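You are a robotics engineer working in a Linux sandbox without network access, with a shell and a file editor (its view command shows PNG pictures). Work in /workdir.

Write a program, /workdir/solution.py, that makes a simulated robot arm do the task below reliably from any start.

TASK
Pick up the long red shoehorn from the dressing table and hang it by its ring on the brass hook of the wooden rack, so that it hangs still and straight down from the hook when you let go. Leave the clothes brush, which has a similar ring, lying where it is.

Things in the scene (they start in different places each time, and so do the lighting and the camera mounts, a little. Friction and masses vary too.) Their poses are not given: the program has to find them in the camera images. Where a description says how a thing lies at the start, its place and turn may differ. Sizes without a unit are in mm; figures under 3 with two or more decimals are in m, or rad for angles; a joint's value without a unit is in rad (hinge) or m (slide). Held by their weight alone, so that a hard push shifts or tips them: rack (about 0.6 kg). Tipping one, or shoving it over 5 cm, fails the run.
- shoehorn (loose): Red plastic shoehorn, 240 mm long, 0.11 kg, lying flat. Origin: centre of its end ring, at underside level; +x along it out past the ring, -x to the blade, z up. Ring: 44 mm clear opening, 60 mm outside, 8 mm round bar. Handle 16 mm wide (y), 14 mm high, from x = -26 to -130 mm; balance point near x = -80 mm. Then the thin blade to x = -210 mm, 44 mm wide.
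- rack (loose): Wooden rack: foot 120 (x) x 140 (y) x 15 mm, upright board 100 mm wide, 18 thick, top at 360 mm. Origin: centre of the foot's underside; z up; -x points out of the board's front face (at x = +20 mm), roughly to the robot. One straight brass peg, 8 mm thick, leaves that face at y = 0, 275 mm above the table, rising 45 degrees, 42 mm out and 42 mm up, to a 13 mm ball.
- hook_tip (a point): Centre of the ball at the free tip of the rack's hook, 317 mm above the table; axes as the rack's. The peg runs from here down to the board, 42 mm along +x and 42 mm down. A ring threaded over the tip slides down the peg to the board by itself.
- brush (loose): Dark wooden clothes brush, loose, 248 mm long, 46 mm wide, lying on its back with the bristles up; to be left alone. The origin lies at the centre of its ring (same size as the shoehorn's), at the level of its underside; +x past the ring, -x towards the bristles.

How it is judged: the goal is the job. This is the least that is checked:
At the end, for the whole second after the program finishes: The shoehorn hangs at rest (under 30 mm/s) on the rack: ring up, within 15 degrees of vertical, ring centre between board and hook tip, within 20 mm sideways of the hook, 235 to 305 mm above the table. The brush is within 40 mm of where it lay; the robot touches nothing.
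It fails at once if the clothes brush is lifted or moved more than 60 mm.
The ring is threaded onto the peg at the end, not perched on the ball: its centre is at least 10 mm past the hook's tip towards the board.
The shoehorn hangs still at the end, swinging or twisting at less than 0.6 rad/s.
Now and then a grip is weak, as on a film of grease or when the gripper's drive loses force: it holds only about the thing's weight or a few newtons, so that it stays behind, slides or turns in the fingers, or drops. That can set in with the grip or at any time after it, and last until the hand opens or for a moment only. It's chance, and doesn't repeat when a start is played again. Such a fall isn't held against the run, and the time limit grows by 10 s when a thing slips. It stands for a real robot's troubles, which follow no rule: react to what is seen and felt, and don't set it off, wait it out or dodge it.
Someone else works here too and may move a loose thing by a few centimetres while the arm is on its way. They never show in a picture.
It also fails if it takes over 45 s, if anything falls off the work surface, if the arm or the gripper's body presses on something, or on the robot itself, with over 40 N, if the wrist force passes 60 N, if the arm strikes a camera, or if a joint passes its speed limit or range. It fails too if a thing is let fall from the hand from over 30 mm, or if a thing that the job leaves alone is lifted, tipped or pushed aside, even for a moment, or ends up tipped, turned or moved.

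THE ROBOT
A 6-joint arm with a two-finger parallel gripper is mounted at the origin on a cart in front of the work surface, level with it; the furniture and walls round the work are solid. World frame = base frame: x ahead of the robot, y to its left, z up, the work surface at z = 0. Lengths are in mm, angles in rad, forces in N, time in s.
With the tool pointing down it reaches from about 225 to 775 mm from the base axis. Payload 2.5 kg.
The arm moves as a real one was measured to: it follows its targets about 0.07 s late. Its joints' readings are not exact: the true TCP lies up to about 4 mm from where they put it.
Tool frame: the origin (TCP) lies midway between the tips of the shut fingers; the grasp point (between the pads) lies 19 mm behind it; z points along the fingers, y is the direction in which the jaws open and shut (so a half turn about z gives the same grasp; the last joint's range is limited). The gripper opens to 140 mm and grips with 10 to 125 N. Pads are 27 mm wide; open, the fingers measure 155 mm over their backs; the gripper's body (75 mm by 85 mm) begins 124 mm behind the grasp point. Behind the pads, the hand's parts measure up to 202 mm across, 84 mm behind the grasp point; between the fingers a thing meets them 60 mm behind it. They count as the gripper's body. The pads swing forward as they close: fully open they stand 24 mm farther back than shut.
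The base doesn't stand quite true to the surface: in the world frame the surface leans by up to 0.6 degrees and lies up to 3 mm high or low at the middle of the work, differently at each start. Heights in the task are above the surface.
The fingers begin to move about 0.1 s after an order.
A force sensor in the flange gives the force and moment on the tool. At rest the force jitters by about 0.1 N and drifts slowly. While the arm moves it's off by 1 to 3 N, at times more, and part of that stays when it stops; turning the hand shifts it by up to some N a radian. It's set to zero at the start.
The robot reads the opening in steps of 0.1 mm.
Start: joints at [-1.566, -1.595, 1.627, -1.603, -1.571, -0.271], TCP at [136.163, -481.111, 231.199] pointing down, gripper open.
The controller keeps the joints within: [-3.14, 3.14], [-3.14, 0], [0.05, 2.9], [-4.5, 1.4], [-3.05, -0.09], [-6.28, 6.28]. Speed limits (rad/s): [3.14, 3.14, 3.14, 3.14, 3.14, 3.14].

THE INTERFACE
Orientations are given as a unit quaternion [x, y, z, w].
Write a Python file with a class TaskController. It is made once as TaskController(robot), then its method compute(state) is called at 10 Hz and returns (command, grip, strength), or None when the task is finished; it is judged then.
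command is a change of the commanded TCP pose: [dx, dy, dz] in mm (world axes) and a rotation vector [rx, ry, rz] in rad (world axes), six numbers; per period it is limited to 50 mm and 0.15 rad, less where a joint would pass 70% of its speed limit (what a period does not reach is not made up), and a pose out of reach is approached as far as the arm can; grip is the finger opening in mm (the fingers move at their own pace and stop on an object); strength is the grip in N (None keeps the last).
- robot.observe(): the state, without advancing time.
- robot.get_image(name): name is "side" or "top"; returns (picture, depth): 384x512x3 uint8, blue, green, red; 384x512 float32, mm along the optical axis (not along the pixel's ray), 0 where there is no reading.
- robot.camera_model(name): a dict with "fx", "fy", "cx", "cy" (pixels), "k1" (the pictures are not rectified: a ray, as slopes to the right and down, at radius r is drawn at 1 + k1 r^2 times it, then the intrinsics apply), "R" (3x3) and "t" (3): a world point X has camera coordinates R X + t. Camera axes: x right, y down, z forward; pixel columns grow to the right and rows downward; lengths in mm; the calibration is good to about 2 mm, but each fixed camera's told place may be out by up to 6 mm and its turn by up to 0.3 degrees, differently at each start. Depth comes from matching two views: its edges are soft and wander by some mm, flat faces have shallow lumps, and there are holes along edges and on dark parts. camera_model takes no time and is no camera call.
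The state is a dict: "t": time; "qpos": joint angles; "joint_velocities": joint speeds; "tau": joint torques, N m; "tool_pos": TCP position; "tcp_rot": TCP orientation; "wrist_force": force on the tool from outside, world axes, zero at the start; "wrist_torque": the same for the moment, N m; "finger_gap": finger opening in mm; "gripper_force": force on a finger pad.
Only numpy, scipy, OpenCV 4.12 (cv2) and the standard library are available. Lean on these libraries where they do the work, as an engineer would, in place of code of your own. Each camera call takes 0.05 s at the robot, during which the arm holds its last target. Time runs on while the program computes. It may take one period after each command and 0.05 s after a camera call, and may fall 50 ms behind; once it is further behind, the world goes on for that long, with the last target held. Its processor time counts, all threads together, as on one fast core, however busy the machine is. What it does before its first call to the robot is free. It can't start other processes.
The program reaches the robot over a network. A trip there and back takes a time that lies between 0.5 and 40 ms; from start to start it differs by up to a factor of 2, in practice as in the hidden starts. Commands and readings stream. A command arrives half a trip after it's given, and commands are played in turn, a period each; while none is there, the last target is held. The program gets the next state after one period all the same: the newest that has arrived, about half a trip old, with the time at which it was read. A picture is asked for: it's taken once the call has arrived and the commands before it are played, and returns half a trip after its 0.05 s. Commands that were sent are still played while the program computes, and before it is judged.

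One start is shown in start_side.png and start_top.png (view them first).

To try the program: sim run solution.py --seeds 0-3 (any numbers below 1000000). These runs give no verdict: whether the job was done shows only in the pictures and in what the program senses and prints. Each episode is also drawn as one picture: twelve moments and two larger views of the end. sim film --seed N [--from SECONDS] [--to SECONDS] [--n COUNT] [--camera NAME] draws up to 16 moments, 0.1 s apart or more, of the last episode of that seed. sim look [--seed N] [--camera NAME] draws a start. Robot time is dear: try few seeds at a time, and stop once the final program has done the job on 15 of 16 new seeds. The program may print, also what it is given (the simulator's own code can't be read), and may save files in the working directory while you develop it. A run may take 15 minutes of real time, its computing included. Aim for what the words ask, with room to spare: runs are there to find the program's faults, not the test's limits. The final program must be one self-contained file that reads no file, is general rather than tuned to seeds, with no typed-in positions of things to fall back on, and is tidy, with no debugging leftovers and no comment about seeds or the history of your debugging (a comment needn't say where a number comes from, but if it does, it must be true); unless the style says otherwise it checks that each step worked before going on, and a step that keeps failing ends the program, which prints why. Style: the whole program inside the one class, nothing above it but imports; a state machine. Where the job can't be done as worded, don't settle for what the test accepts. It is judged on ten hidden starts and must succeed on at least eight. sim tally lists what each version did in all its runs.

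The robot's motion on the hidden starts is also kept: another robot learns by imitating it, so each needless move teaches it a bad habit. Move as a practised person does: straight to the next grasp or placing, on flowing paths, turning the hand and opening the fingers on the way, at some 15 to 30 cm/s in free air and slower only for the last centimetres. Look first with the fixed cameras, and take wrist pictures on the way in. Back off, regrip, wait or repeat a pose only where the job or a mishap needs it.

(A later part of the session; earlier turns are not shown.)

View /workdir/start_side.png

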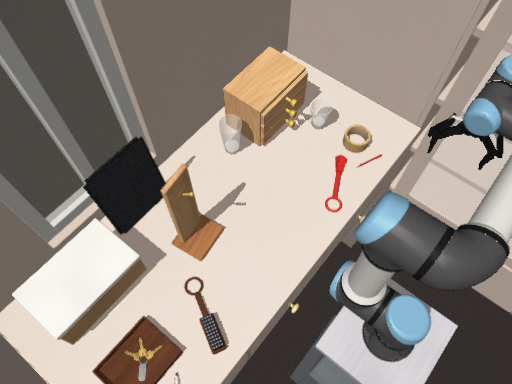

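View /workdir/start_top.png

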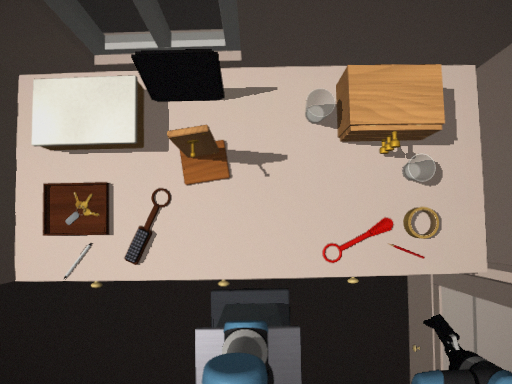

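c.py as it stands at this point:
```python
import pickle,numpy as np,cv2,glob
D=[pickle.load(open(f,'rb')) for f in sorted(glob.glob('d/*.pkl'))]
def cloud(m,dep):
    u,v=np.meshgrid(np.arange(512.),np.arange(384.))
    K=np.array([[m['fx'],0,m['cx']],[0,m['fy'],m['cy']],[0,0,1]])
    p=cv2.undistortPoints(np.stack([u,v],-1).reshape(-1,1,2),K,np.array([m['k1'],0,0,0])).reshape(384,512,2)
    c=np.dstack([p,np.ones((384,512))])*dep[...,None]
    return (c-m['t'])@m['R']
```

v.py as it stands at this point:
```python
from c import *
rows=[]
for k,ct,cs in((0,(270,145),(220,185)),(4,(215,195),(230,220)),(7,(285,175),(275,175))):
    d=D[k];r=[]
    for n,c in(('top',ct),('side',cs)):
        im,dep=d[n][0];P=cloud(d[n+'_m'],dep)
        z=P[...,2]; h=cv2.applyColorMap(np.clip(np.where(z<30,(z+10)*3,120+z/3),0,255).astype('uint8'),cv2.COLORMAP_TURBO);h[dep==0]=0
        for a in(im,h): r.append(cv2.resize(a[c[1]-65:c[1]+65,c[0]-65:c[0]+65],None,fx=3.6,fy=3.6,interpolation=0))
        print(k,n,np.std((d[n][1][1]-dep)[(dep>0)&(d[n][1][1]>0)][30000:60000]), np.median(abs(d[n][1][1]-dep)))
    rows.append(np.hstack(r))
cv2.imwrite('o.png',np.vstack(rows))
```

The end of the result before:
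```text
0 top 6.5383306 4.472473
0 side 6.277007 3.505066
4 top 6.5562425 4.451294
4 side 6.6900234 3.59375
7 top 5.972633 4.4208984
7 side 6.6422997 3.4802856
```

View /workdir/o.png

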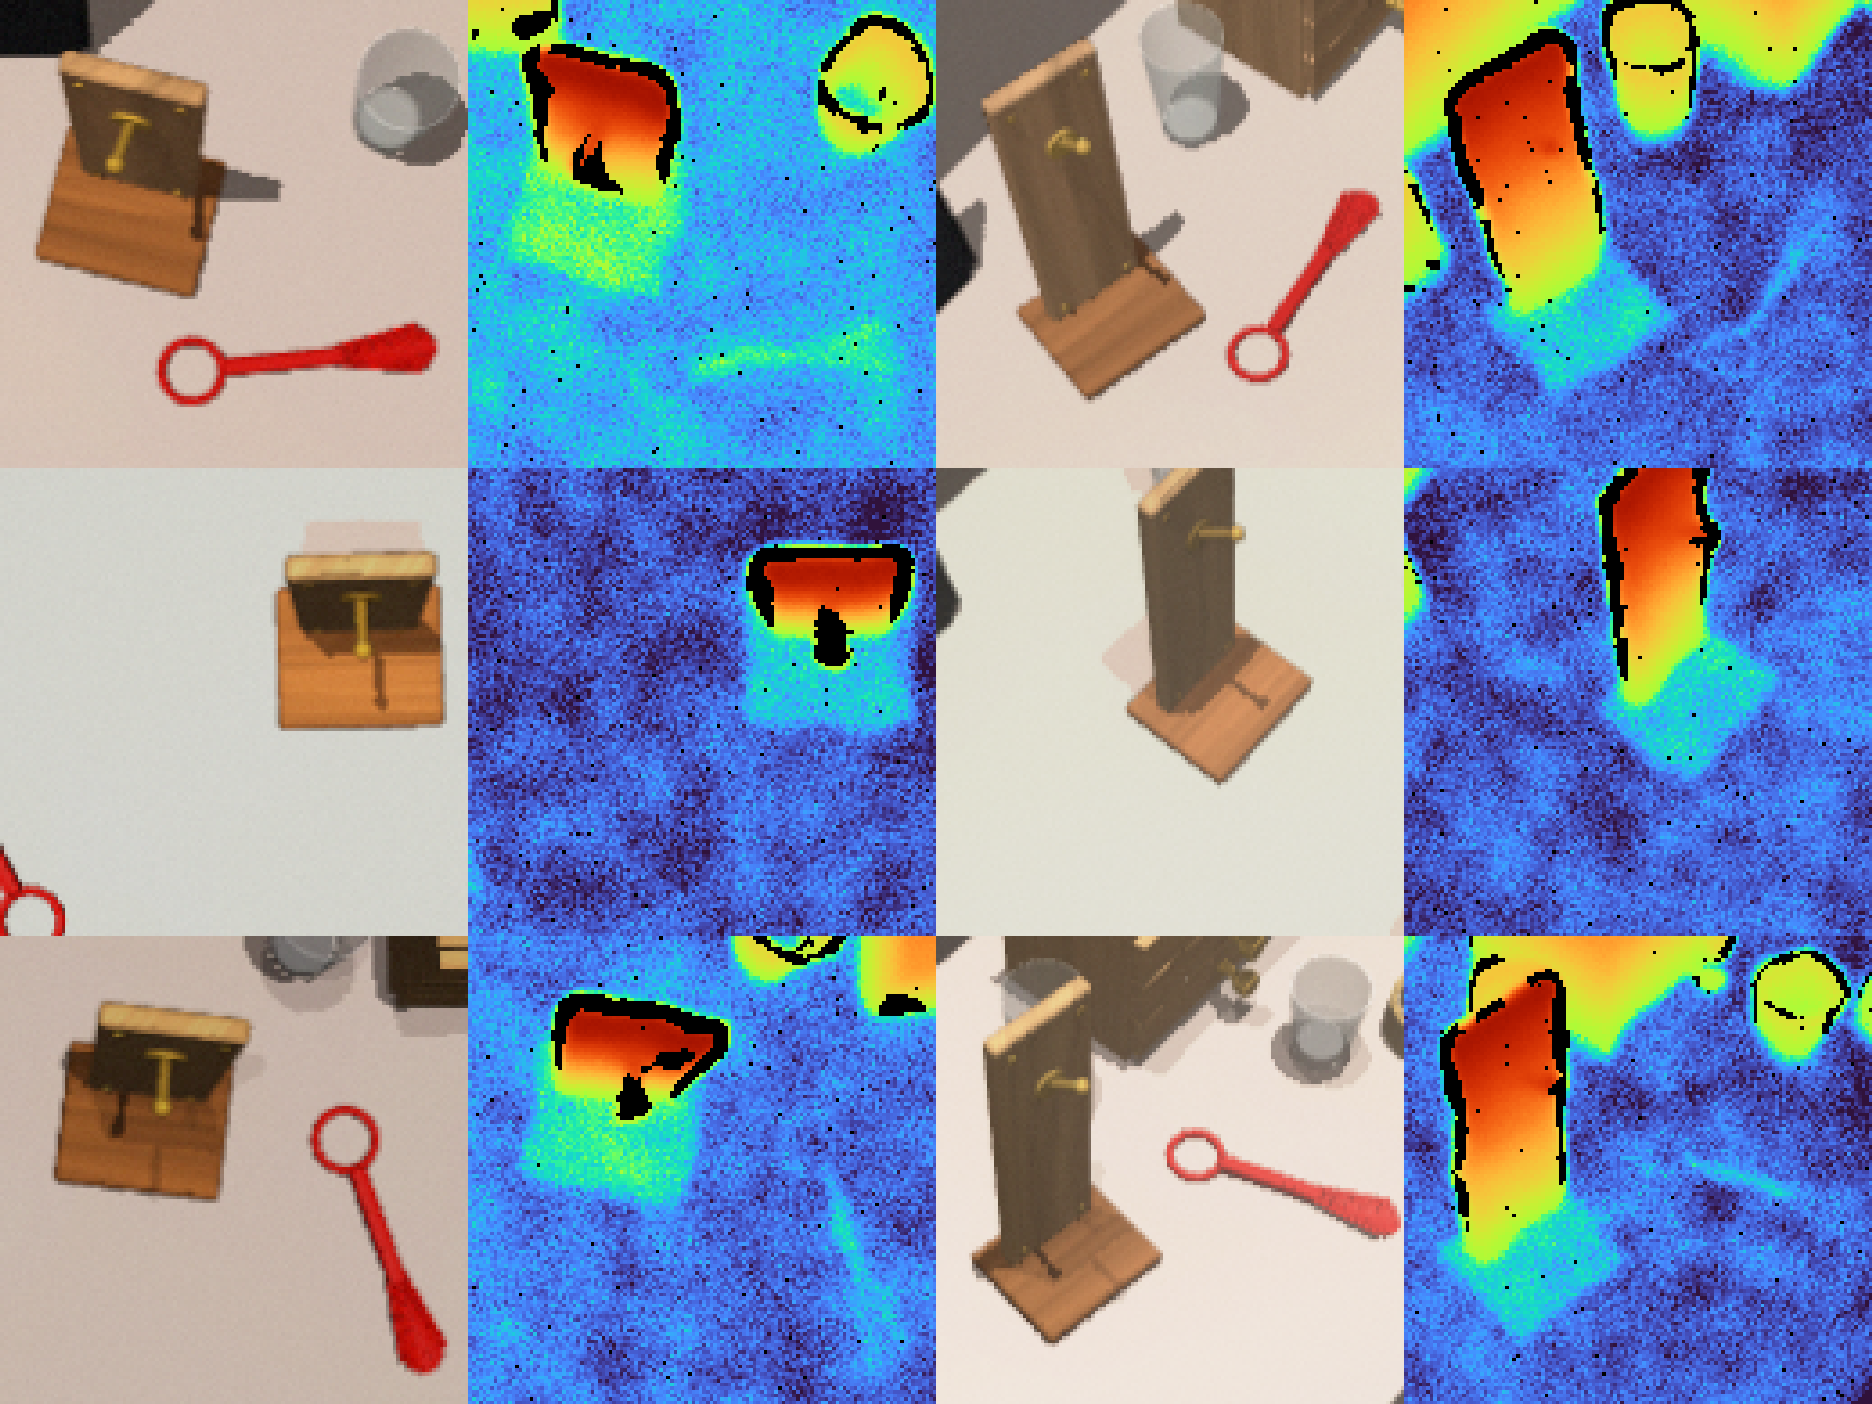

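```bash
cd /workdir; cat >> c.py <<'E'
def proj(m,X):
    c=X@m['R'].T+m['t'];p=c[...,:2]/c[...,2:];p=p*(1+m['k1']*(p**2).sum(-1,keepdims=True))
    return p*[m['fx'],m['fy']]+[m['cx'],m['cy']]
def red(im):
    f=im.astype('float32');return (f[...,2]-np.maximum(f[...,0],f[...,1]))
E
cat > v.py <<'E'
from c import *
out=[]
for k,d in enumerate(D):
  row=[]
  for n in('top','side'):
    m=d[n+'_m'];im,dep=d[n][0];hsv=cv2.cvtColor(im,cv2.COLOR_BGR2HSV)
    mask=((hsv[...,0]<5)|(hsv[...,0]>172))&(hsv[...,1]>110)&(hsv[...,2]>90)
    nn,l,s,_=cv2.connectedComponentsWithStats(mask.astype('uint8'));i=1+s[1:,4].argmax()
    o=-m['R'].T@m['t'];r=cloud(m,np.ones((384,512)))-o
    P=o+r*((5-o[2])/r[...,2:]);p=P[l==i][:,:2];c=p.mean(0);ax=np.linalg.svd(p-c,full_matrices=0)[2][0]
    t=(p-c)@ax;w=(p-c)@[-ax[1],ax[0]]
    if abs(w[t>60]).mean()<abs(w[t<-60]).mean(): ax=-ax;t=-t
    org=c+ax*(t.max()-29)
    Pc=cloud(m,dep);tb=Pc[(abs(Pc[...,2])<20)&(Pc[...,0]>350)&(abs(Pc[...,1])<400)]
    print(k,n,org.round(1),np.degrees(np.arctan2(ax[1],ax[0])).round(1),np.ptp(t).round(),sorted(s[1:,4])[-3:],np.median(im[l==i],0),np.median(tb[:,2]).round(1), np.percentile(tb[:,0],99.5).round())
    gx,gy=np.meshgrid(np.arange(-230,50,.5),np.arange(-40,40,.5))
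    X=np.dstack([org[0]+gx*ax[0]-gy*ax[1],org[1]+gx*ax[1]+gy*ax[0],gx*0+5])
    uv=proj(m,X).astype('float32');row.append(cv2.remap(im,uv[...,0],uv[...,1],cv2.INTER_CUBIC))
  out.append(np.hstack(row))
cv2.imwrite('o.png',np.vstack(out))
E
python3 v.py
```

View /workdir/o.png

```text
0 top [581.8 -31.4] 95.9 235.0 [np.int32(74), np.int32(574)] [ 17.   22.5 194. ] 9.7 957.0
0 side [571.7 -24.2] 96.4 234.0 [np.int32(39), np.int32(400)] [ 42.  45. 202.] 0.6 946.0
1 top [ 418.1 -330.6] -83.8 237.0 [np.int32(65), np.int32(574)] [ 23.  27. 193.] -2.2 956.0
1 side [ 418.8 -326.6] -83.8 239.0 [np.int32(40), np.int32(409)] [ 39.  43. 196.] -0.3 954.0
2 top [ 371.4 -212.6] -152.0 237.0 [np.int32(66), np.int32(584)] [ 22.  27. 189.] 1.8 960.0
2 side [ 373.6 -203.1] -152.5 236.0 [np.int32(40), np.int32(419)] [ 48.  52. 213.] -4.3 966.0
3 top [ 534.3 -318.4] 37.5 236.0 [np.int32(72), np.int32(578)] [ 13.  21. 202.] -2.6 952.0
3 side [ 535.4 -329. ] 38.8 236.0 [np.int32(46), np.int32(378)] [ 49.  55. 226.] -2.8 957.0
4 top [374.6 255.7] -153.2 237.0 [np.int32(68), np.int32(587)] [ 22.  27. 201.] -2.6 952.0
4 side [377.1 253.1] -153.0 236.0 [np.int32(36), np.int32(537)] [ 72.  78. 214.] 0.1 955.0
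5 top [508.8 168.8] 64.9 236.0 [np.int32(60), np.int32(523)] [ 48.  53. 181.] 10.2 952.0
5 side [513.4 174.7] 65.2 237.0 [np.int32(43), np.int32(469)] [ 48.  53. 211.] 3.3 962.0
6 top [ 474.1 -300.3] 134.7 236.0 [np.int32(66), np.int32(538)] [ 20.  27. 196.] -2.4 955.0
6 side [ 476.6 -298.6] 134.5 232.0 [np.int32(39), np.int32(354)] [ 47.  52. 228.] 1.4 957.0
7 top [ 601.4 -247.6] 19.0 237.0 [np.int32(73), np.int32(576)] [ 20.  25. 185.] 4.9 957.0
7 side [ 598.3 -245.4] 19.2 237.0 [np.int32(34), np.int32(387)] [ 83.  90. 226.] 1.6 957.0
```

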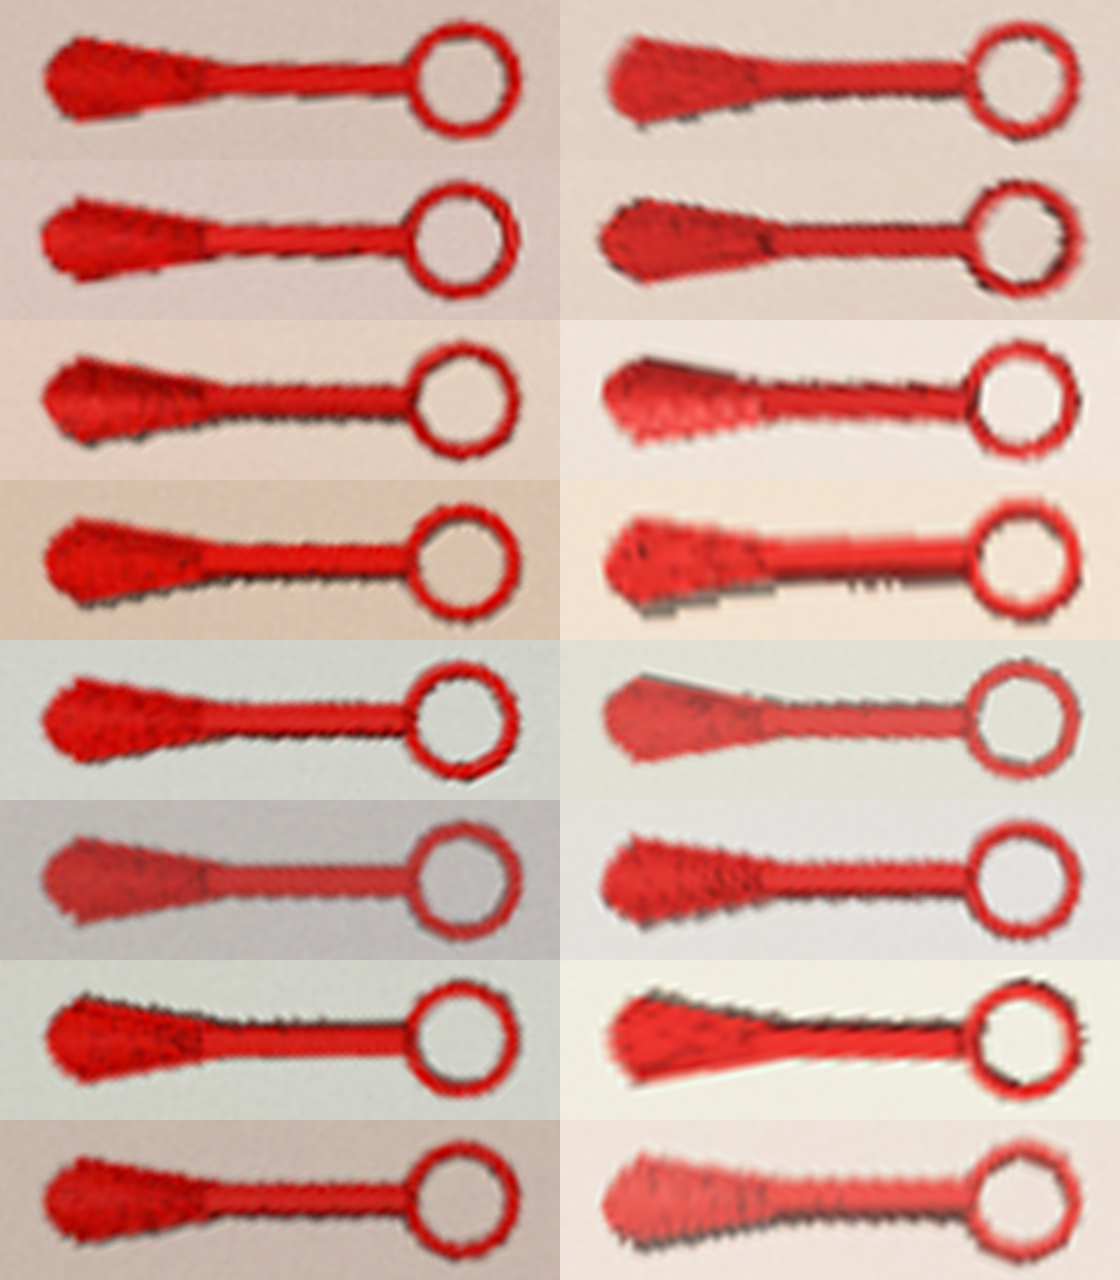

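```bash
cd /workdir; cat > solution.py <<'E'
import itertools
from types import SimpleNamespace

import cv2
import numpy as np
from scipy import ndimage
from scipy.interpolate import BSpline
from scipy.optimize import least_squares
from scipy.spatial import cKDTree
from scipy.spatial.transform import Rotation, Slerp


class TaskController:
    """Hangs the red shoehorn by its ring on the hook of the rack.

    survey -> aim -> touch -> close -> carry -> thread -> release -> inspect

    Each state checks the outcome of the one before, queues a motion and names
    its successor. Poses are 4x4 matrices; lengths are in mm, angles in rad.
    """

    PERIOD = 0.1
    UP = np.array([0.0, 0.0, 1.0])

    # Shoehorn and rack, in their own frames.
    BALANCE_X = -78.0
    RING_Z = 4.0
    HANDLE_GAPS = (11.0, 21.0)
    FACE_X = 20.0
    PEG_ROOT_Z = 275.0
    RING_UP = np.array([[0.0, 0, -1], [0, 1, 0], [1, 0, 0]])
    # Way of the ring's centre: (out from the board, above the peg's root).
    STANDOFF = (85.0, 60.0)
    THREAD_WAY = ((55.0, 50.0), (40.0, 40.0), (20.0, 19.0), (7.0, 4.0))
    SEAT = (6.0, -7.0)

    # Arm and hand.
    SHOULDER_Z, UPPER_ARM, FOREARM = 163.0, 425.0, 392.0
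    SIDE_OFFSET, WRIST_LINK, TOOL_LENGTH = 134.0, 100.0, 343.9
    WRIST_TO_TOOL = np.array([[0.0, 1, 0], [0, 0, 1], [1, 0, 0]])
    JOINT_MIN = np.array([-3.0, -3.0, 0.3, -4.35, -2.85, -6.1])
    JOINT_MAX = np.array([3.0, -0.15, 2.65, 1.25, -0.3, 6.1])
    PAD_HALF_WIDTH = 13.5
    OPEN_GAP, STRENGTH = 50.0, 60.0
    # Lean of the hand towards the ring, in order of preference. It keeps the
    # wrist clear of the table and the base once the shoehorn is upright.
    LEANS = np.radians([32, 24, 40, 16, 8, 0])

    # Motion.
    FAST, SLOW, CREEP = 280.0, 70.0, 15.0
    TURN_RATE, JOINT_RATE = 1.3, 1.8
    HOVER, TOUCH_BAND = 55.0, 9.0
    CLEARANCE = 15.0
    TOUCH_FORCE, BUMP_FORCE = 4.0, 20.0
    MAX_TRIES = 4

    def __init__(self, robot):
        self.robot = robot
        self.horn_balls = self._shoehorn_balls()
        self.hand_balls = self._hand_balls()
        self.board_edges = self._board_edges()
        self.templates = self._shoehorn_templates()
        self.cameras = {name: self._camera(name) for name in ("top", "side")}
        self.state = robot.observe()
        self.target = self._measured_pose()
        self.gap = self.state["finger_gap"]
        self.phase = self._survey
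        self.queue = []
        self.tries = {}
        self.holding = False
        self.rack = self.horn = self.clutter = self.obstacles = None
        self.grasp = None       # the hand's pose in the shoehorn's frame
        self.rest_force = None
        self.floor = None

    def compute(self, state):
        self.state = state
        if self.holding and state["finger_gap"] < self.HANDLE_GAPS[0] / 2:
            self.queue = []
            self.phase = self._let_go
        while not self.queue:
            if self.phase is None:
                return None
            self.phase = self.phase()
        pose, self.gap = self.queue.pop(0)
        shift = pose[:3, 3] - self.target[:3, 3]
        turn = Rotation.from_matrix(pose[:3, :3] @ self.target[:3, :3].T).as_rotvec()
        self.target = pose
        return np.r_[shift, turn], self.gap, self.STRENGTH

    # ------------------------------------------------------------- states

    def _survey(self):
        """Find rack, shoehorn and clutter, and set off for the shoehorn."""
        views = self._look()
        self.rack = self._find_rack(views)
        self.horn = None if self.rack is None else self._find_lying(views)
        if self.horn is None:
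            self._wait(2)
            return self._retry("the rack or the shoehorn is not in sight", self._survey)
        self.clutter = self._find_clutter(views[0])
        return self._approach

    def _approach(self):
        """Choose a grasp that also suits the hanging, and hover over it."""
        self._update_obstacles()
        for grasp in self._rank_grasps():
            path = self._plan(self._raised(self.horn @ grasp, self.HOVER),
                              leave=self._rise(), arrive=50 * self.UP)
            if path is not None:
                self.grasp = grasp
                self._follow(path, self.FAST, self.OPEN_GAP)
                return self._aim
        return self._stop("no free way to a grasp of the shoehorn")

    def _aim(self):
        """Look again, in case something was moved, and go down to the handle."""
        views = self._look()
        self._refresh_rack(views)
        horn = self._find_lying(views)
        if horn is None:
            return self._retry("the shoehorn is lost from sight", self._stand_clear)
        moved, turned = self._difference(self.horn @ self.grasp, horn @ self.grasp)
        if moved > 3 or turned > 0.04:
            self.horn = horn
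        goal = self.horn @ self.grasp
        if moved > 60 or turned > 0.6 or self._clearance(goal[None], False)[0] < 0:
            return self._retry("the shoehorn keeps moving", self._approach)
        self.floor = goal[2, 3] - self.TOUCH_BAND - 3
        above = self._raised(goal, min(self.HOVER, 25 + moved))
        path = self._curve([self.target, above, self._raised(goal, 25),
                            self._raised(goal, self.TOUCH_BAND)])
        self._follow(path, 1.6 * self.SLOW, self.OPEN_GAP, end_speed=self.CREEP)
        self.rest_force = self.state["wrist_force"]
        return self._touch

    def _touch(self):
        """Creep down until the fingertips feel the table."""
        if (self.state["wrist_force"] - self.rest_force)[2] > self.TOUCH_FORCE:
            pose = self.target.copy()
            pose[2, 3] = self.state["tool_pos"][2] + 3.0
            self.queue = [(pose, self.OPEN_GAP), (pose, 0.0), (pose, 0.0)]
            return self._close
        if self.target[2, 3] < self.floor:
            return self._retry("the table is not felt", self._let_go)
        self.queue = [(self._raised(self.target, -self.CREEP * self.PERIOD), self.gap)]
        return self._touch

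    def _close(self):
        """Wait for the fingers to stop, and check that they hold the handle."""
        gap = self.state["finger_gap"]
        stopped = abs(gap - self.tries.pop("gap", np.inf)) < 0.3
        if not stopped:
            self.tries["gap"] = gap
            self._wait(1)
            return self._close
        if not self.HANDLE_GAPS[0] < gap < self.HANDLE_GAPS[1]:
            return self._retry("the fingers miss the handle", self._let_go)
        self.holding = True
        return self._carry

    def _carry(self):
        """Lift, turning the ring up on the way, to just in front of the hook."""
        path = self._plan(self._hang_pose(*self.STANDOFF) @ self.grasp,
                          leave=self._rise(), arrive=-40 * self.rack[:3, 0])
        if path is None:
            return self._stop("no free way to the hook")
        self._follow(path, self.FAST, 0.0)
        self._wait(1)
        return self._thread

    def _thread(self):
        """Measure the ring against the hook, and slide it down the peg."""
        if not self._measure_grasp():
            self._wait(1)
            return self._retry("the shoehorn is not seen in the hand", self._thread)
        way = [self._hang_pose(*p) @ self.grasp for p in self.THREAD_WAY + (self.SEAT,)]
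        moved, turned = self._difference(self.target, self._hang_pose(*self.STANDOFF) @ self.grasp)
        if moved > 25 or turned > 0.12:
            return self._retry("the ring does not line up with the hook", self._carry)
        self._follow(self._curve([self.target] + way), self.SLOW, 0.0)
        self._wait(1)
        return self._release

    def _release(self):
        """Check that the ring sits on the peg, let go and draw back."""
        if not self._measure_grasp():
            self._wait(1)
            return self._retry("the ring is not seen on the peg", self._release)
        seat = self._hang_pose(*self.SEAT) @ self.grasp
        self.holding = False
        self.queue += [(self.target, gap) for gap in (20, 24, 30, 40)]
        away = self.target @ self._pose(position=(0, 0, -80))
        self._follow(self._curve([self.target, away]), 0.6 * self.FAST, self.OPEN_GAP)
        return self._inspect

    def _inspect(self):
        """Finish once the shoehorn is seen hanging straight and still."""
        views = self._look()
        self._refresh_rack(views)
        horn = self._find_aloft(views, [self._hang_pose(*self.SEAT)])
        return None

    def _let_go(self):
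        """After a miss or a drop: open the hand and search the table."""
        self.holding = False
        self.queue = [(self.target, self.OPEN_GAP)] * 3
        return self._stand_clear

    def _stand_clear(self):
        return self._stop("todo")

    def _retry(self, trouble, phase):
        self.tries[trouble] = self.tries.get(trouble, 0) + 1
        if self.tries[trouble] >= self.MAX_TRIES:
            return self._stop(trouble)
        print(f"{self.state['t']:.1f} s: {trouble}; trying again")
        return phase

    def _stop(self, reason):
        print(f"{self.state['t']:.1f} s: giving up: {reason}")
        self.queue = []
        self.holding = False

    # -------------------------------------------------------------- poses

    @staticmethod
    def _pose(rotation=np.eye(3), position=(0, 0, 0)):
        pose = np.eye(4)
        pose[:3, :3], pose[:3, 3] = rotation, position
        return pose

    def _flat_pose(self, x, y, yaw):
        return self._pose(Rotation.from_euler("z", yaw).as_matrix(), (x, y, 0))

    def _measured_pose(self):
        return self._pose(Rotation.from_quat(self.state["tcp_rot"]).as_matrix(),
                          self.state["tool_pos"])

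    def _raised(self, pose, height):
        return self._pose(position=height * self.UP) @ pose

    @staticmethod
    def _apply(pose, points):
        return points @ np.swapaxes(pose[..., :3, :3], -1, -2) + pose[..., None, :3, 3]

    @staticmethod
    def _difference(a, b):
        return (np.linalg.norm(a[:3, 3] - b[:3, 3]),
                Rotation.from_matrix(a[:3, :3].T @ b[:3, :3]).magnitude())

    def _hang_pose(self, out, up):
        """The upright shoehorn, its ring's centre placed against the peg's root."""
        place = (self.FACE_X - out + self.RING_Z, 0, self.PEG_ROOT_Z + up)
        return self.rack @ self._pose(self.RING_UP, place)

    def _grasp_pose(self, lean, flipped):
        """The hand in the shoehorn's frame, pad corners down at the balance point."""
        along = np.array([-np.sin(lean), 0, -np.cos(lean)])
        across = np.array([np.cos(lean), 0, -np.sin(lean)])
        x_axis = -across if flipped else across
        tip = np.array([self.BALANCE_X, 0, 1.5]) - self.PAD_HALF_WIDTH * across
        return self._pose(np.c_[x_axis, np.cross(along, x_axis), along], tip)

    # ------------------------------------------------------------- shapes

    def _shoehorn_balls(self):
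        """The shoehorn as rows of (x, y, z, radius)."""
        balls = [(26 * np.cos(a), 26 * np.sin(a), self.RING_Z, 4)
                 for a in np.linspace(0, 2 * np.pi, 48, endpoint=False)]
        balls += [(x, 0, 7, 8) for x in np.linspace(-33, -126, 24)]
        for x in np.linspace(-131, -206, 16):
            half = np.interp(x, (-206, -200, -190, -130), (5, 13, 18, 5))
            balls += [(x, y, 3 + 6 * (y / 18) ** 2, 4)
                      for y in np.linspace(-half, half, int(half / 2.5) + 1)]
        return np.array(balls)

    @staticmethod
    def _hand_balls():
        """The part-open hand and the wrist, in the tool frame."""
        fingers = ((32, -12, 14), (34, -40, 16), (42, -70, 20), (50, -100, 24), (40, -130, 26))
        balls = [(0, side * y, z, r) for y, z, r in fingers for side in (-1, 1)]
        balls += [(0, 0, z, 48) for z in (-165, -205, -245, -290)]
        return np.array(balls + [(0, 0, -344, 62)], float)

    def _board_edges(self):
        """Points on the board's upper edges, and each edge's direction."""
        front, back = self.FACE_X, self.FACE_X + 18
        lines = [((x, -46, 360), (x, 46, 360), 16) for x in (front, back)]
        for y in (-50, 50):
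            lines.append(((front + 3, y, 360), (back - 3, y, 360), 6))
            lines += [((x, y, 355), (x, y, 265), 8) for x in (front, back)]
        points = np.vstack([np.linspace(a, b, n) for a, b, n in lines])
        along = np.vstack([np.tile(np.subtract(b, a), (n, 1)) for a, b, n in lines])
        return points, along / np.linalg.norm(along, axis=1, keepdims=True)

    def _shoehorn_templates(self, cell=4.0, half=32):
        """Plan views of the shoehorn about its middle, one for each heading."""
        templates = []
        for yaw in np.radians(np.arange(0, 360, 6)):
            pose = self._flat_pose(0, 0, yaw) @ self._pose(position=(90, 0, 0))
            picture = np.zeros((2 * half + 1, 2 * half + 1), np.uint8)
            for (x, y, _), radius in zip(self._apply(pose, self.horn_balls[:, :3]),
                                         self.horn_balls[:, 3]):
                centre = (round(16 * (x / cell + half)), round(16 * (y / cell + half)))
                cv2.circle(picture, centre, round(16 * (radius / cell - 0.3)), 1, -1, shift=4)
            templates.append((pose, picture.astype(np.float32) / picture.sum()))
        return templates

    # ------------------------------------------------------------- vision

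    def _camera(self, name):
        model = self.robot.camera_model(name)
        matrix = np.array([[model["fx"], 0, model["cx"]], [0, model["fy"], model["cy"]], [0, 0, 1]])
        pixels = np.dstack(np.meshgrid(np.arange(512.0), np.arange(384.0)))
        slopes = cv2.undistortPoints(pixels.reshape(-1, 1, 2), matrix,
                                     np.array([model["k1"], 0, 0, 0])).reshape(pixels.shape)
        rotation = np.array(model["R"])
        return SimpleNamespace(
            rotation=rotation, centre=-rotation.T @ model["t"], k1=model["k1"],
            focal=np.diag(matrix)[:2], middle=matrix[:2, 2],
            rays=(np.dstack([slopes, np.ones(pixels.shape[:2])]) @ rotation).astype(np.float32))

    @staticmethod
    def _project(camera, points):
        """Pixels and depths of world points."""
        local = (points - camera.centre) @ camera.rotation.T
        slopes = local[..., :2] / local[..., 2:]
        slopes *= 1 + camera.k1 * (slopes ** 2).sum(-1, keepdims=True)
        return slopes * camera.focal + camera.middle, local[..., 2]

    @staticmethod
    def _sample(picture, pixels):
        return cv2.remap(picture, np.atleast_2d(pixels[..., 0]).astype(np.float32),
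                         np.atleast_2d(pixels[..., 1]).astype(np.float32), cv2.INTER_LINEAR)

    def _look(self):
        shots = [(camera, *self.robot.get_image(name)) for name, camera in self.cameras.items()]
        views = []
        for camera, picture, depth in shots:
            hsv = cv2.cvtColor(picture, cv2.COLOR_BGR2HSV)
            red = (cv2.inRange(hsv, (0, 110, 55), (3, 255, 255))
                   | cv2.inRange(hsv, (174, 110, 55), (180, 255, 255))) > 0
            wood = cv2.inRange(hsv, (8, 60, 25), (28, 255, 255)) > 0
            views.append(SimpleNamespace(camera=camera, picture=picture, depth=depth,
                                         red=red, wood=wood))
        return views

    @staticmethod
    def _cloud(view, mask):
        mask = mask & (view.depth > 0)
        return view.camera.centre + view.camera.rays[mask] * view.depth[mask, None]

    def _find_rack(self, views):
        """The rack's pose. Also shifts the cameras so that they agree about it."""
        points = np.vstack([self._cloud(view, view.wood) for view in views])
        points = points[(points[:, 2] > 255) & (points[:, 2] < 372)
                        & (np.linalg.norm(points[:, :2], axis=1) < 950), :2]
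        if len(points) < 150:
            return None
        seeds = points[::len(points) // 100]
        middle = seeds[cKDTree(points).query_ball_point(seeds, 55, return_length=True).argmax()]
        points = points[np.linalg.norm(points - middle, axis=1) < 100]
        dx, dy, x, y = cv2.fitLine(points.astype(np.float32), cv2.DIST_HUBER, 0, 0.01, 0.01).ravel()
        normal = np.array([dy, -dx]) * np.sign(dy * x - dx * y)
        span = np.percentile((points - (x, y)) @ (dx, dy), (2, 98))
        face = np.array([x, y]) + span.mean() * np.array([dx, dy])
        guess = np.r_[face, np.arctan2(normal[1], normal[0])]
        fits, scores = zip(*(self._fit_board(view, guess) for view in views))
        self.dbg = (guess, fits, scores)
        if (min(scores) < 8 or np.linalg.norm(fits[0][:2] - fits[1][:2]) > 25
                or abs(fits[0][2] - fits[1][2]) > 0.06):
            return None
        mean = np.mean(fits, axis=0)
        for view, fit in zip(views, fits):
            view.camera.centre[:2] += (mean - fit)[:2]
        return self._flat_pose(*mean) @ self._pose(position=(-self.FACE_X, 0, 0))

    def _fit_board(self, view, guess):
        """(x, y, yaw) of the board's face that best lays its edges on the picture's."""
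        points, along = self.board_edges
        points = points - (self.FACE_X, 0, 0)
        pose = self._flat_pose(*guess)
        eye = self._apply(np.linalg.inv(pose), view.camera.centre[None])[0]
        hidden = (points[:, 0] > 17) & (points[:, 2] < 360) & (np.sign(points[:, 1]) * eye[1] < 50)
        points, along = points[~hidden], along[~hidden]
        tangent = (self._project(view.camera, self._apply(pose, points + along))[0]
                   - self._project(view.camera, self._apply(pose, points))[0])
        normal = tangent[:, ::-1] * (1, -1) / np.linalg.norm(tangent, axis=1, keepdims=True)
        picture = cv2.GaussianBlur(view.picture.astype(np.float32), (3, 3), 0.6)
        best = guess
        for steps, counts in (((2.5, 2.5, 0.035), (7, 7, 3)), ((1, 1, 0.012), (3, 3, 3)),
                              ((0.3, 0.3, 0.004), (3, 3, 3))):
            grid = best + steps * np.array(list(itertools.product(*(range(-n, n + 1) for n in counts))))
            poses = np.tile(np.eye(4), (len(grid), 1, 1))
            poses[:, :3, :3] = Rotation.from_euler("z", grid[:, 2:]).as_matrix()
            poses[:, :2, 3] = grid[:, :2]
            pixels = self._project(view.camera, self._apply(poses, points))[0]
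            step = self._sample(picture, pixels + 0.8 * normal) - self._sample(picture, pixels - 0.8 * normal)
            score = np.sqrt(np.linalg.norm(step, axis=-1)).mean(axis=1)
            best = grid[score.argmax()]
        return best, score.max() ** 2

    def _refresh_rack(self, views):
        rack = self._find_rack(views)
        if rack is not None:
            self.rack = rack
            self._update_obstacles()
        return rack is not None

    def _find_clutter(self, view):
        """Points filling whatever stands on the table, other than the rack."""
        free = ndimage.binary_erosion((view.depth > 0) & ~view.red)
        free[::2] = free[:, ::2] = False
        points = self._cloud(view, free)
        points = points[(points[:, 2] > 26) & (points[:, 2] < 600)]
        on_rack = (np.abs(self._apply(np.linalg.inv(self.rack), points)[:, :2] - (10, 0)) < 85).all(1)
        on_robot = np.linalg.norm(points[:, :2], axis=1) < 260
        joints = self._joints(self.target[None])
        for line in self._links(joints)[0], self._apply(self.target, self.hand_balls[:, :3]):
            on_robot |= cKDTree(line).query(points)[0] < 130
        points = points[~on_rack & ~on_robot]
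        columns = np.vstack([points * (1, 1, share) for share in (1, 0.75, 0.5, 0.25)])
        return np.unique(np.round(columns / 10), axis=0) * 10

    def _update_obstacles(self):
        board = np.mgrid[20:39:18, -50:51:10, 20:361:10].reshape(3, -1).T
        foot = np.mgrid[-60:61:10, -70:71:10, 15:16].reshape(3, -1).T
        peg = np.linspace((self.FACE_X, 0, self.PEG_ROOT_Z), (-26, 0, 321), 8)
        rack = self._apply(self.rack, np.vstack([board, foot, peg]))
        self.obstacles = cKDTree(np.vstack([self.clutter, rack]), balanced_tree=False)

    def _find_lying(self, views):
        """The shoehorn's pose on the table, even if partly hidden."""
        cell = 4.0
        _, _, stats, middles = cv2.connectedComponentsWithStats(views[0].red.astype(np.uint8))
        blobs = []
        for view in views:
            _, _, stats, middles = cv2.connectedComponentsWithStats(view.red.astype(np.uint8))
            for area, (u, v) in zip(stats[1:, cv2.CC_STAT_AREA], middles[1:]):
                ray = view.camera.rays[round(v), round(u)]
                blobs.append((area, view.camera.centre - ray * view.camera.centre[2] / ray[2]))
        if not blobs:
            return None
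        corner = max(blobs, key=lambda blob: blob[0])[1][:2] - 63.5 * cell
        x, y = np.meshgrid(*(c + cell * np.arange(128) for c in corner))
        ground = np.dstack([x, y, np.full_like(x, 6)])
        evidence = np.mean([self._evidence(view, ground) for view in views], axis=0)
        best = -np.inf
        for pose, template in self.templates:
            _, score, _, place = cv2.minMaxLoc(cv2.matchTemplate(evidence, template, cv2.TM_CCORR))
            if score > best:
                middle = corner + cell * (np.array(place) + len(template) // 2)
                best, guess = score, self._pose(position=(*middle, 0)) @ pose
        if best < 0.15:
            return None
        fit = self._fit_shoehorn(views, guess, (30, 30, 0.01, 0.001, 0.001, 0.3))
        self.dbg2 = best, fit and fit[1:]
        return fit[0] if fit and fit[1] > 0.7 else None

    def _evidence(self, view, points):
        """+1 where points are seen red, 0 where hidden, -1 where seen to be empty."""
        pixels, depths = self._project(view.camera, points)
        red = self._sample(view.red.astype(np.float32), pixels)
        nearest = self._sample(cv2.erode(view.depth, np.ones((3, 3))), pixels)
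        return red - (1 - red) * (nearest > depths - 35)

    def _fit_shoehorn(self, views, guess, spread):
        """Refine a pose so that the shoehorn covers the red pixels near it.

        spread is the expected error along and about each of its own axes.
        Returns the pose and the share of those pixels that it explains.
        """
        centres, radii = self.horn_balls[:, :3], self.horn_balls[:, 3]
        seen = []
        for view in views:
            pixels = np.argwhere(view.red)[:, ::-1]
            if len(pixels):
                drawn = self._project(view.camera, self._apply(guess, centres))[0]
                near = pixels[cKDTree(drawn).query(pixels)[0] < 10]
                seen.append((view.camera, near[::len(near) // 400 + 1]))
        if sum(len(pixels) for _, pixels in seen) < 60:
            return None

        def pose_of(p):
            p = p * spread
            return guess @ self._pose(Rotation.from_rotvec(p[3:]).as_matrix(), p[:3])

        def overhang(p):
            points = self._apply(pose_of(p), centres)
            result = []
            for camera, pixels in seen:
                drawn, depths = self._project(camera, points)
                distance, index = cKDTree(drawn).query(pixels, k=3)
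                result.append((distance * depths[index] / camera.focal[0] - radii[index]).min(axis=1))
            return np.concatenate(result)

        def residuals(p):
            return np.r_[np.maximum(overhang(p) + 2.0, 0), p]

        p = least_squares(residuals, np.zeros(6), loss="soft_l1", f_scale=2.0,
                          ftol=2e-3, max_nfev=15).x
        pose = pose_of(p)
        support = [self._evidence(view, self._apply(pose, centres)) for view in views]
        return pose, np.mean(overhang(p) < 2.5), [np.mean(s > 0) for s in support], [np.mean(s < -0.9) for s in support]

    def _find_aloft(self, views, guesses):
        for guess in guesses:
            fit = self._fit_shoehorn(views, guess, (15, 15, 15, 0.02, 0.1, 0.02))
            self.dbg2 = fit and fit[1:]
            if fit and fit[1] > 0.85:
                return fit[0]
        return None

    def _measure_grasp(self):
        """Update the rack and the shoehorn's place in the hand from one look."""
        views = self._look()
        self._refresh_rack(views)
        horn = self._find_aloft(views, [self.target @ np.linalg.inv(self.grasp)])
        if horn is not None:
            self.grasp = np.linalg.inv(horn) @ self.target
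        return horn is not None

    # ------------------------------------------------------------- motion

    def _joints(self, poses):
        """Elbow-up joint angles for a stack of tool poses; NaN if out of reach."""
        x, y, z = (poses[:, :3, 3] - self.TOOL_LENGTH * poses[:, :3, 2]).T
        with np.errstate(invalid="ignore"):
            reach = np.sqrt(x ** 2 + y ** 2 - self.SIDE_OFFSET ** 2)
            base = np.arctan2(y, x) - np.arctan2(self.SIDE_OFFSET, np.nan_to_num(reach))
            wrist = (Rotation.from_euler("z", -base[:, None])
                     * Rotation.from_matrix(poses[:, :3, :3] @ self.WRIST_TO_TOOL.T))
            pitch, bend, spin = wrist.as_euler("YZY").T
            pitch = (pitch + 1.5 * np.pi) % (2 * np.pi) - 1.5 * np.pi
            out = reach + self.WRIST_LINK * np.sin(pitch)
            up = z - self.SHOULDER_Z + self.WRIST_LINK * np.cos(pitch)
            a, b = self.UPPER_ARM, self.FOREARM
            elbow = np.arccos((out ** 2 + up ** 2 - a * a - b * b) / (2 * a * b))
        shoulder = -np.arctan2(up, out) - np.arctan2(b * np.sin(elbow), a + b * np.cos(elbow))
        return np.c_[base, shoulder, elbow, pitch - shoulder - elbow, -bend, spin]

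    def _tool_rotations(self, joints):
        base = Rotation.from_euler("z", joints[:, :1])
        wrist = Rotation.from_euler("YZY", np.c_[joints[:, 1:4].sum(1), -joints[:, 4], joints[:, 5]])
        return (base * wrist).as_matrix() @ self.WRIST_TO_TOOL

    def _links(self, joints):
        """Points along the arm from the elbow to the wrist, for each row of joints."""
        c, s = np.cos(joints[:, :1]), np.sin(joints[:, :1])
        out, side = np.c_[c, s, 0 * c], np.c_[-s, c, 0 * c]

        def link(angle):
            return np.cos(angle)[:, None] * out - np.sin(angle)[:, None] * self.UP

        elbow = self.SHOULDER_Z * self.UP + self.UPPER_ARM * link(joints[:, 1])
        end = elbow + self.FOREARM * link(joints[:, 1] + joints[:, 2])
        points = list(np.linspace(elbow, end, 6)) + [end + k * self.SIDE_OFFSET * side for k in (0.5, 1)]
        return np.stack(points, axis=1)

    def _clearance(self, poses, loaded):
        """Least room round arm, hand and load at each pose; -inf if unreachable."""
        joints = self._joints(poses)
        valid = ((joints > self.JOINT_MIN) & (joints < self.JOINT_MAX)).all(axis=1)
        room = np.full(len(poses), -np.inf)
        poses, joints = poses[valid], joints[valid]
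        if len(poses):
            arm = self._links(joints)
            points = np.hstack([arm, self._apply(poses, self.hand_balls[:, :3])])
            radii = np.r_[np.full(arm.shape[1], 60.0), self.hand_balls[:, 3]]
            bulky = radii > 40
            body, body_radii = points[:, bulky], radii[bulky]
            from_table = (body[..., 2] - body_radii).min(axis=1)
            low = body[..., 2] - body_radii < self.SHOULDER_Z + 70
            from_base = np.where(low, np.linalg.norm(body[..., :2], axis=-1) - body_radii - 85, np.inf)
            room[valid] = np.minimum(from_table, from_base.min(axis=1))
            if loaded:
                load = self.horn_balls[::6]
                load_points = self._apply(poses @ np.linalg.inv(self.grasp), load[:, :3])
                points, radii = np.hstack([points, load_points]), np.r_[radii, load[:, 3] + 4]
                room[valid] = np.minimum(room[valid], load_points[..., 2].min(axis=1))
            distance = self.obstacles.query(points, distance_upper_bound=100)[0]
            room[valid] = np.minimum(room[valid], (distance - radii).min(axis=1))
        return room

    def _rank_grasps(self):
        """Feasible grasps: roomy ones first, then by lean and by least wrist turn."""
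        ranked = []
        for (order, lean), flipped in itertools.product(enumerate(self.LEANS), (False, True)):
            grasp = self._grasp_pose(lean, flipped)
            poses = np.array([self.horn, self._raised(self.horn, self.HOVER),
                              self._hang_pose(*self.STANDOFF), self._hang_pose(*self.SEAT)]) @ grasp
            room = self._clearance(poses, False)
            room[3] += self.CLEARANCE
            if room.min() > 0:
                spins = np.unwrap(np.r_[self.state["qpos"][5], self._joints(poses)[:, 5]])
                if np.abs(spins).max() < self.JOINT_MAX[5]:
                    key = (-min(room.min(), self.CLEARANCE), order, abs(spins[1] - spins[0]))
                    ranked.append((key, grasp))
        return [grasp for _, grasp in sorted(ranked, key=lambda item: item[0])]

    def _rise(self):
        """The way to leave the present pose: straight up if near the table."""
        return np.clip(130 - self.target[2, 3], 0, 110) * self.UP

    @staticmethod
    def _spline(points, count):
        degree = min(3, len(points) - 1)
        knots = np.r_[[0] * degree, np.linspace(0, 1, len(points) - degree + 1), [1] * degree]
        return BSpline(knots, points, degree)(np.linspace(0, 1, count))

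    def _curve(self, poses, count=40):
        """A smooth path from the first pose to the last, guided by those between."""
        path = np.tile(np.eye(4), (count, 1, 1))
        path[:, :3, 3] = self._spline(np.array(poses)[:, :3, 3], count)
        ends = Rotation.from_matrix([poses[0][:3, :3], poses[-1][:3, :3]])
        path[:, :3, :3] = Slerp([0, 1], ends)(np.clip(np.linspace(0, 1.6, count), 0, 1)).as_matrix()
        return path

    def _plan(self, goal, leave, arrive, count=40):
        """The shortest of a family of smooth paths to goal that has room, or None."""
        ends = self._joints(np.array([self.target, goal]))
        if np.isnan(ends).any():
            return None
        ends[:, 5] = np.unwrap(np.r_[self.state["qpos"][5], ends[:, 5]])[1:]
        if abs(ends[1, 5]) > self.JOINT_MAX[5]:
            ends[1, 5] -= 2 * np.pi * np.sign(ends[1, 5])
        s = np.linspace(0, 1, count)
        share = np.clip((s - 0.06 * leave.any()) / 0.92, 0, 1)
        share = ndimage.gaussian_filter1d(share, 1.5, mode="nearest")
        share = (share - share[0]) / (share[-1] - share[0])
        path = np.tile(np.eye(4), (count, 1, 1))
        path[:, :3, :3] = self._tool_rotations(ends[0] + share[:, None] * (ends[1] - ends[0]))
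        start, end = self.target[:3, 3], goal[:3, 3]
        middle = (start + leave + end + arrive) / 2
        outward = middle * (1, 1, 0) / np.linalg.norm(middle[:2])
        options = []
        for out, up in itertools.product((0, 70, -70, 150, -150, 240), (0, 60, 130, 220, 330)):
            via = middle + out * outward + up * self.UP
            points = [start] + [start + leave] * bool(leave.any()) + [via, end + arrive, end]
            line = self._spline(np.array(points), count)
            options.append((np.linalg.norm(np.diff(line, axis=0), axis=1).sum(), line))
        best, fallback = 0.0, None
        for _, line in sorted(options, key=lambda option: option[0]):
            path[:, :3, 3] = line
            room = self._clearance(path, self.holding)
            distances = np.linalg.norm(line[:, None] - line[[0, -1]], axis=-1)
            wanted = np.minimum((room[[0, -1]] - 3 + 0.15 * distances).min(axis=1), 2 * self.CLEARANCE)
            if not np.isfinite(room).all():
                continue
            if (room >= wanted).all():
                return path
            tight = room[room < wanted].min()
            if tight > best:
                best, fallback = tight, path.copy()
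        return fallback

    def _follow(self, path, speed, gap, end_speed=0.0):
        """Queue a path, within the speed limits and eased at both ends."""
        rotations = Rotation.from_matrix(path[:, :3, :3])
        joints = np.unwrap(self._joints(path), axis=0)
        durations = np.max([
            np.linalg.norm(np.diff(path[:, :3, 3], axis=0), axis=1) / speed,
            (rotations[1:] * rotations[:-1].inv()).magnitude() / self.TURN_RATE,
            np.nan_to_num(np.abs(np.diff(joints, axis=0))).max(axis=1) / self.JOINT_RATE], axis=0)
        clock = np.r_[0, np.cumsum(durations + 1e-6)]
        steps = np.convolve(np.ones(int(np.ceil(clock[-1] / self.PERIOD))),
                            (1, 2, 3, 3, 2, 1) if speed >= self.FAST else (1, 2, 1))
        ticks = np.minimum(np.cumsum(steps) / steps.sum() * clock[-1], clock[-1])
        positions = np.transpose([np.interp(ticks, clock, axis) for axis in path[:, :3, 3].T])
        for rotation, position in zip(Slerp(clock, rotations)(ticks).as_matrix(), positions):
            self.queue.append((self._pose(rotation, position), gap))

    def _wait(self, periods):
        self.queue += [self.queue[-1] if self.queue else (self.target, self.gap)] * periods
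E
cat > off.py <<'E'
from c import *
import time,sys
from solution import TaskController as T
from scipy.spatial.transform import Rotation as Ro
np.set_printoptions(precision=2,suppress=True,linewidth=160)
class Fake:
    def __init__(s,d): s.d=d;s.i=0
    def observe(s): return s.d['st']
    def camera_model(s,n): return s.d[n+'_m']
    def get_image(s,n): return s.d[n][s.i]
def overlay(c,v,pts,ctr,h=45,z=5):
    u=c._project(v.camera,ctr[None])[0][0].round().astype(int)
    im=cv2.resize(cv2.getRectSubPix(v.picture,(2*h+1,2*h+1),(float(u[0]),float(u[1]))),None,fx=z,fy=z,interpolation=cv2.INTER_CUBIC)
    for p in c._project(v.camera,pts)[0]:
        cv2.circle(im,tuple(((p-u+h+.5)*z-.5).round().astype(int).tolist()),1,(255,255,0),-1)
    return im
if __name__=='__main__':
  ims=[]
  for k,d in enumerate(D):
    r=Fake(d);c=T(r)
    if k==0: print(c._joints(c.target[None]),d['st']['qpos'], (c._tool_rotations(d['st']['qpos'][None])[0].T@c.target[:3,:3]))
    t=time.process_time();ph=c._survey();t1=time.process_time()
    print(k,c.dbg,c.dbg2,c.horn[:2,3],len(c.clutter))
    ph=c._approach();print('  t',round(t1-t,2),round(time.process_time()-t1,2),len(c.queue),c.grasp is not None and np.degrees(np.arcsin(-c.grasp[0,2])))
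    for v in c._look():
        ims.append(overlay(c,v,c._apply(c.rack,np.vstack([c.board_edges[0],[[-22,0,317],[20,0,275]]])),c._apply(c.rack,np.array([[20,0,300.]]))[0],40,5))
  cv2.imwrite('o.png',np.vstack([np.hstack(ims[i:i+4]) for i in range(0,16,4)]))
E
OMP_NUM_THREADS=1 python3 off.py
```

View /workdir/o.png

```text
[[-1.57 -1.59  1.63 -1.6  -1.57  2.87]] [-1.57 -1.59  1.63 -1.6  -1.57 -0.27] [[-1.  0. -0.]
 [-0. -1. -0.]
 [-0. -0.  1.]]
Traceback (most recent call last):
  File "/workdir/off.py", line 22, in <module>
    t=time.process_time();ph=c._survey();t1=time.process_time()
                             ~~~~~~~~~^^
  File "/workdir/solution.py", line 97, in _survey
    self.horn = None if self.rack is None else self._find_lying(views)
                                               ~~~~~~~~~~~~~~~~^^^^^^^
  File "/workdir/solution.py", line 451, in _find_lying
    _, score, _, place = cv2.minMaxLoc(cv2.matchTemplate(evidence, template, cv2.TM_CCORR))
                                       ~~~~~~~~~~~~~~~~~^^^^^^^^^^^^^^^^^^^^^^^^^^^^^^^^^^
cv2.error: OpenCV(4.12.0) /io/opencv/modules/imgproc/src/templmatch.cpp:1168: error: (-215:Assertion failed) (depth == CV_8U || depth == CV_32F) && type == _templ.type() && _img.dims() <= 2 in function 'matchTemplate'
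```

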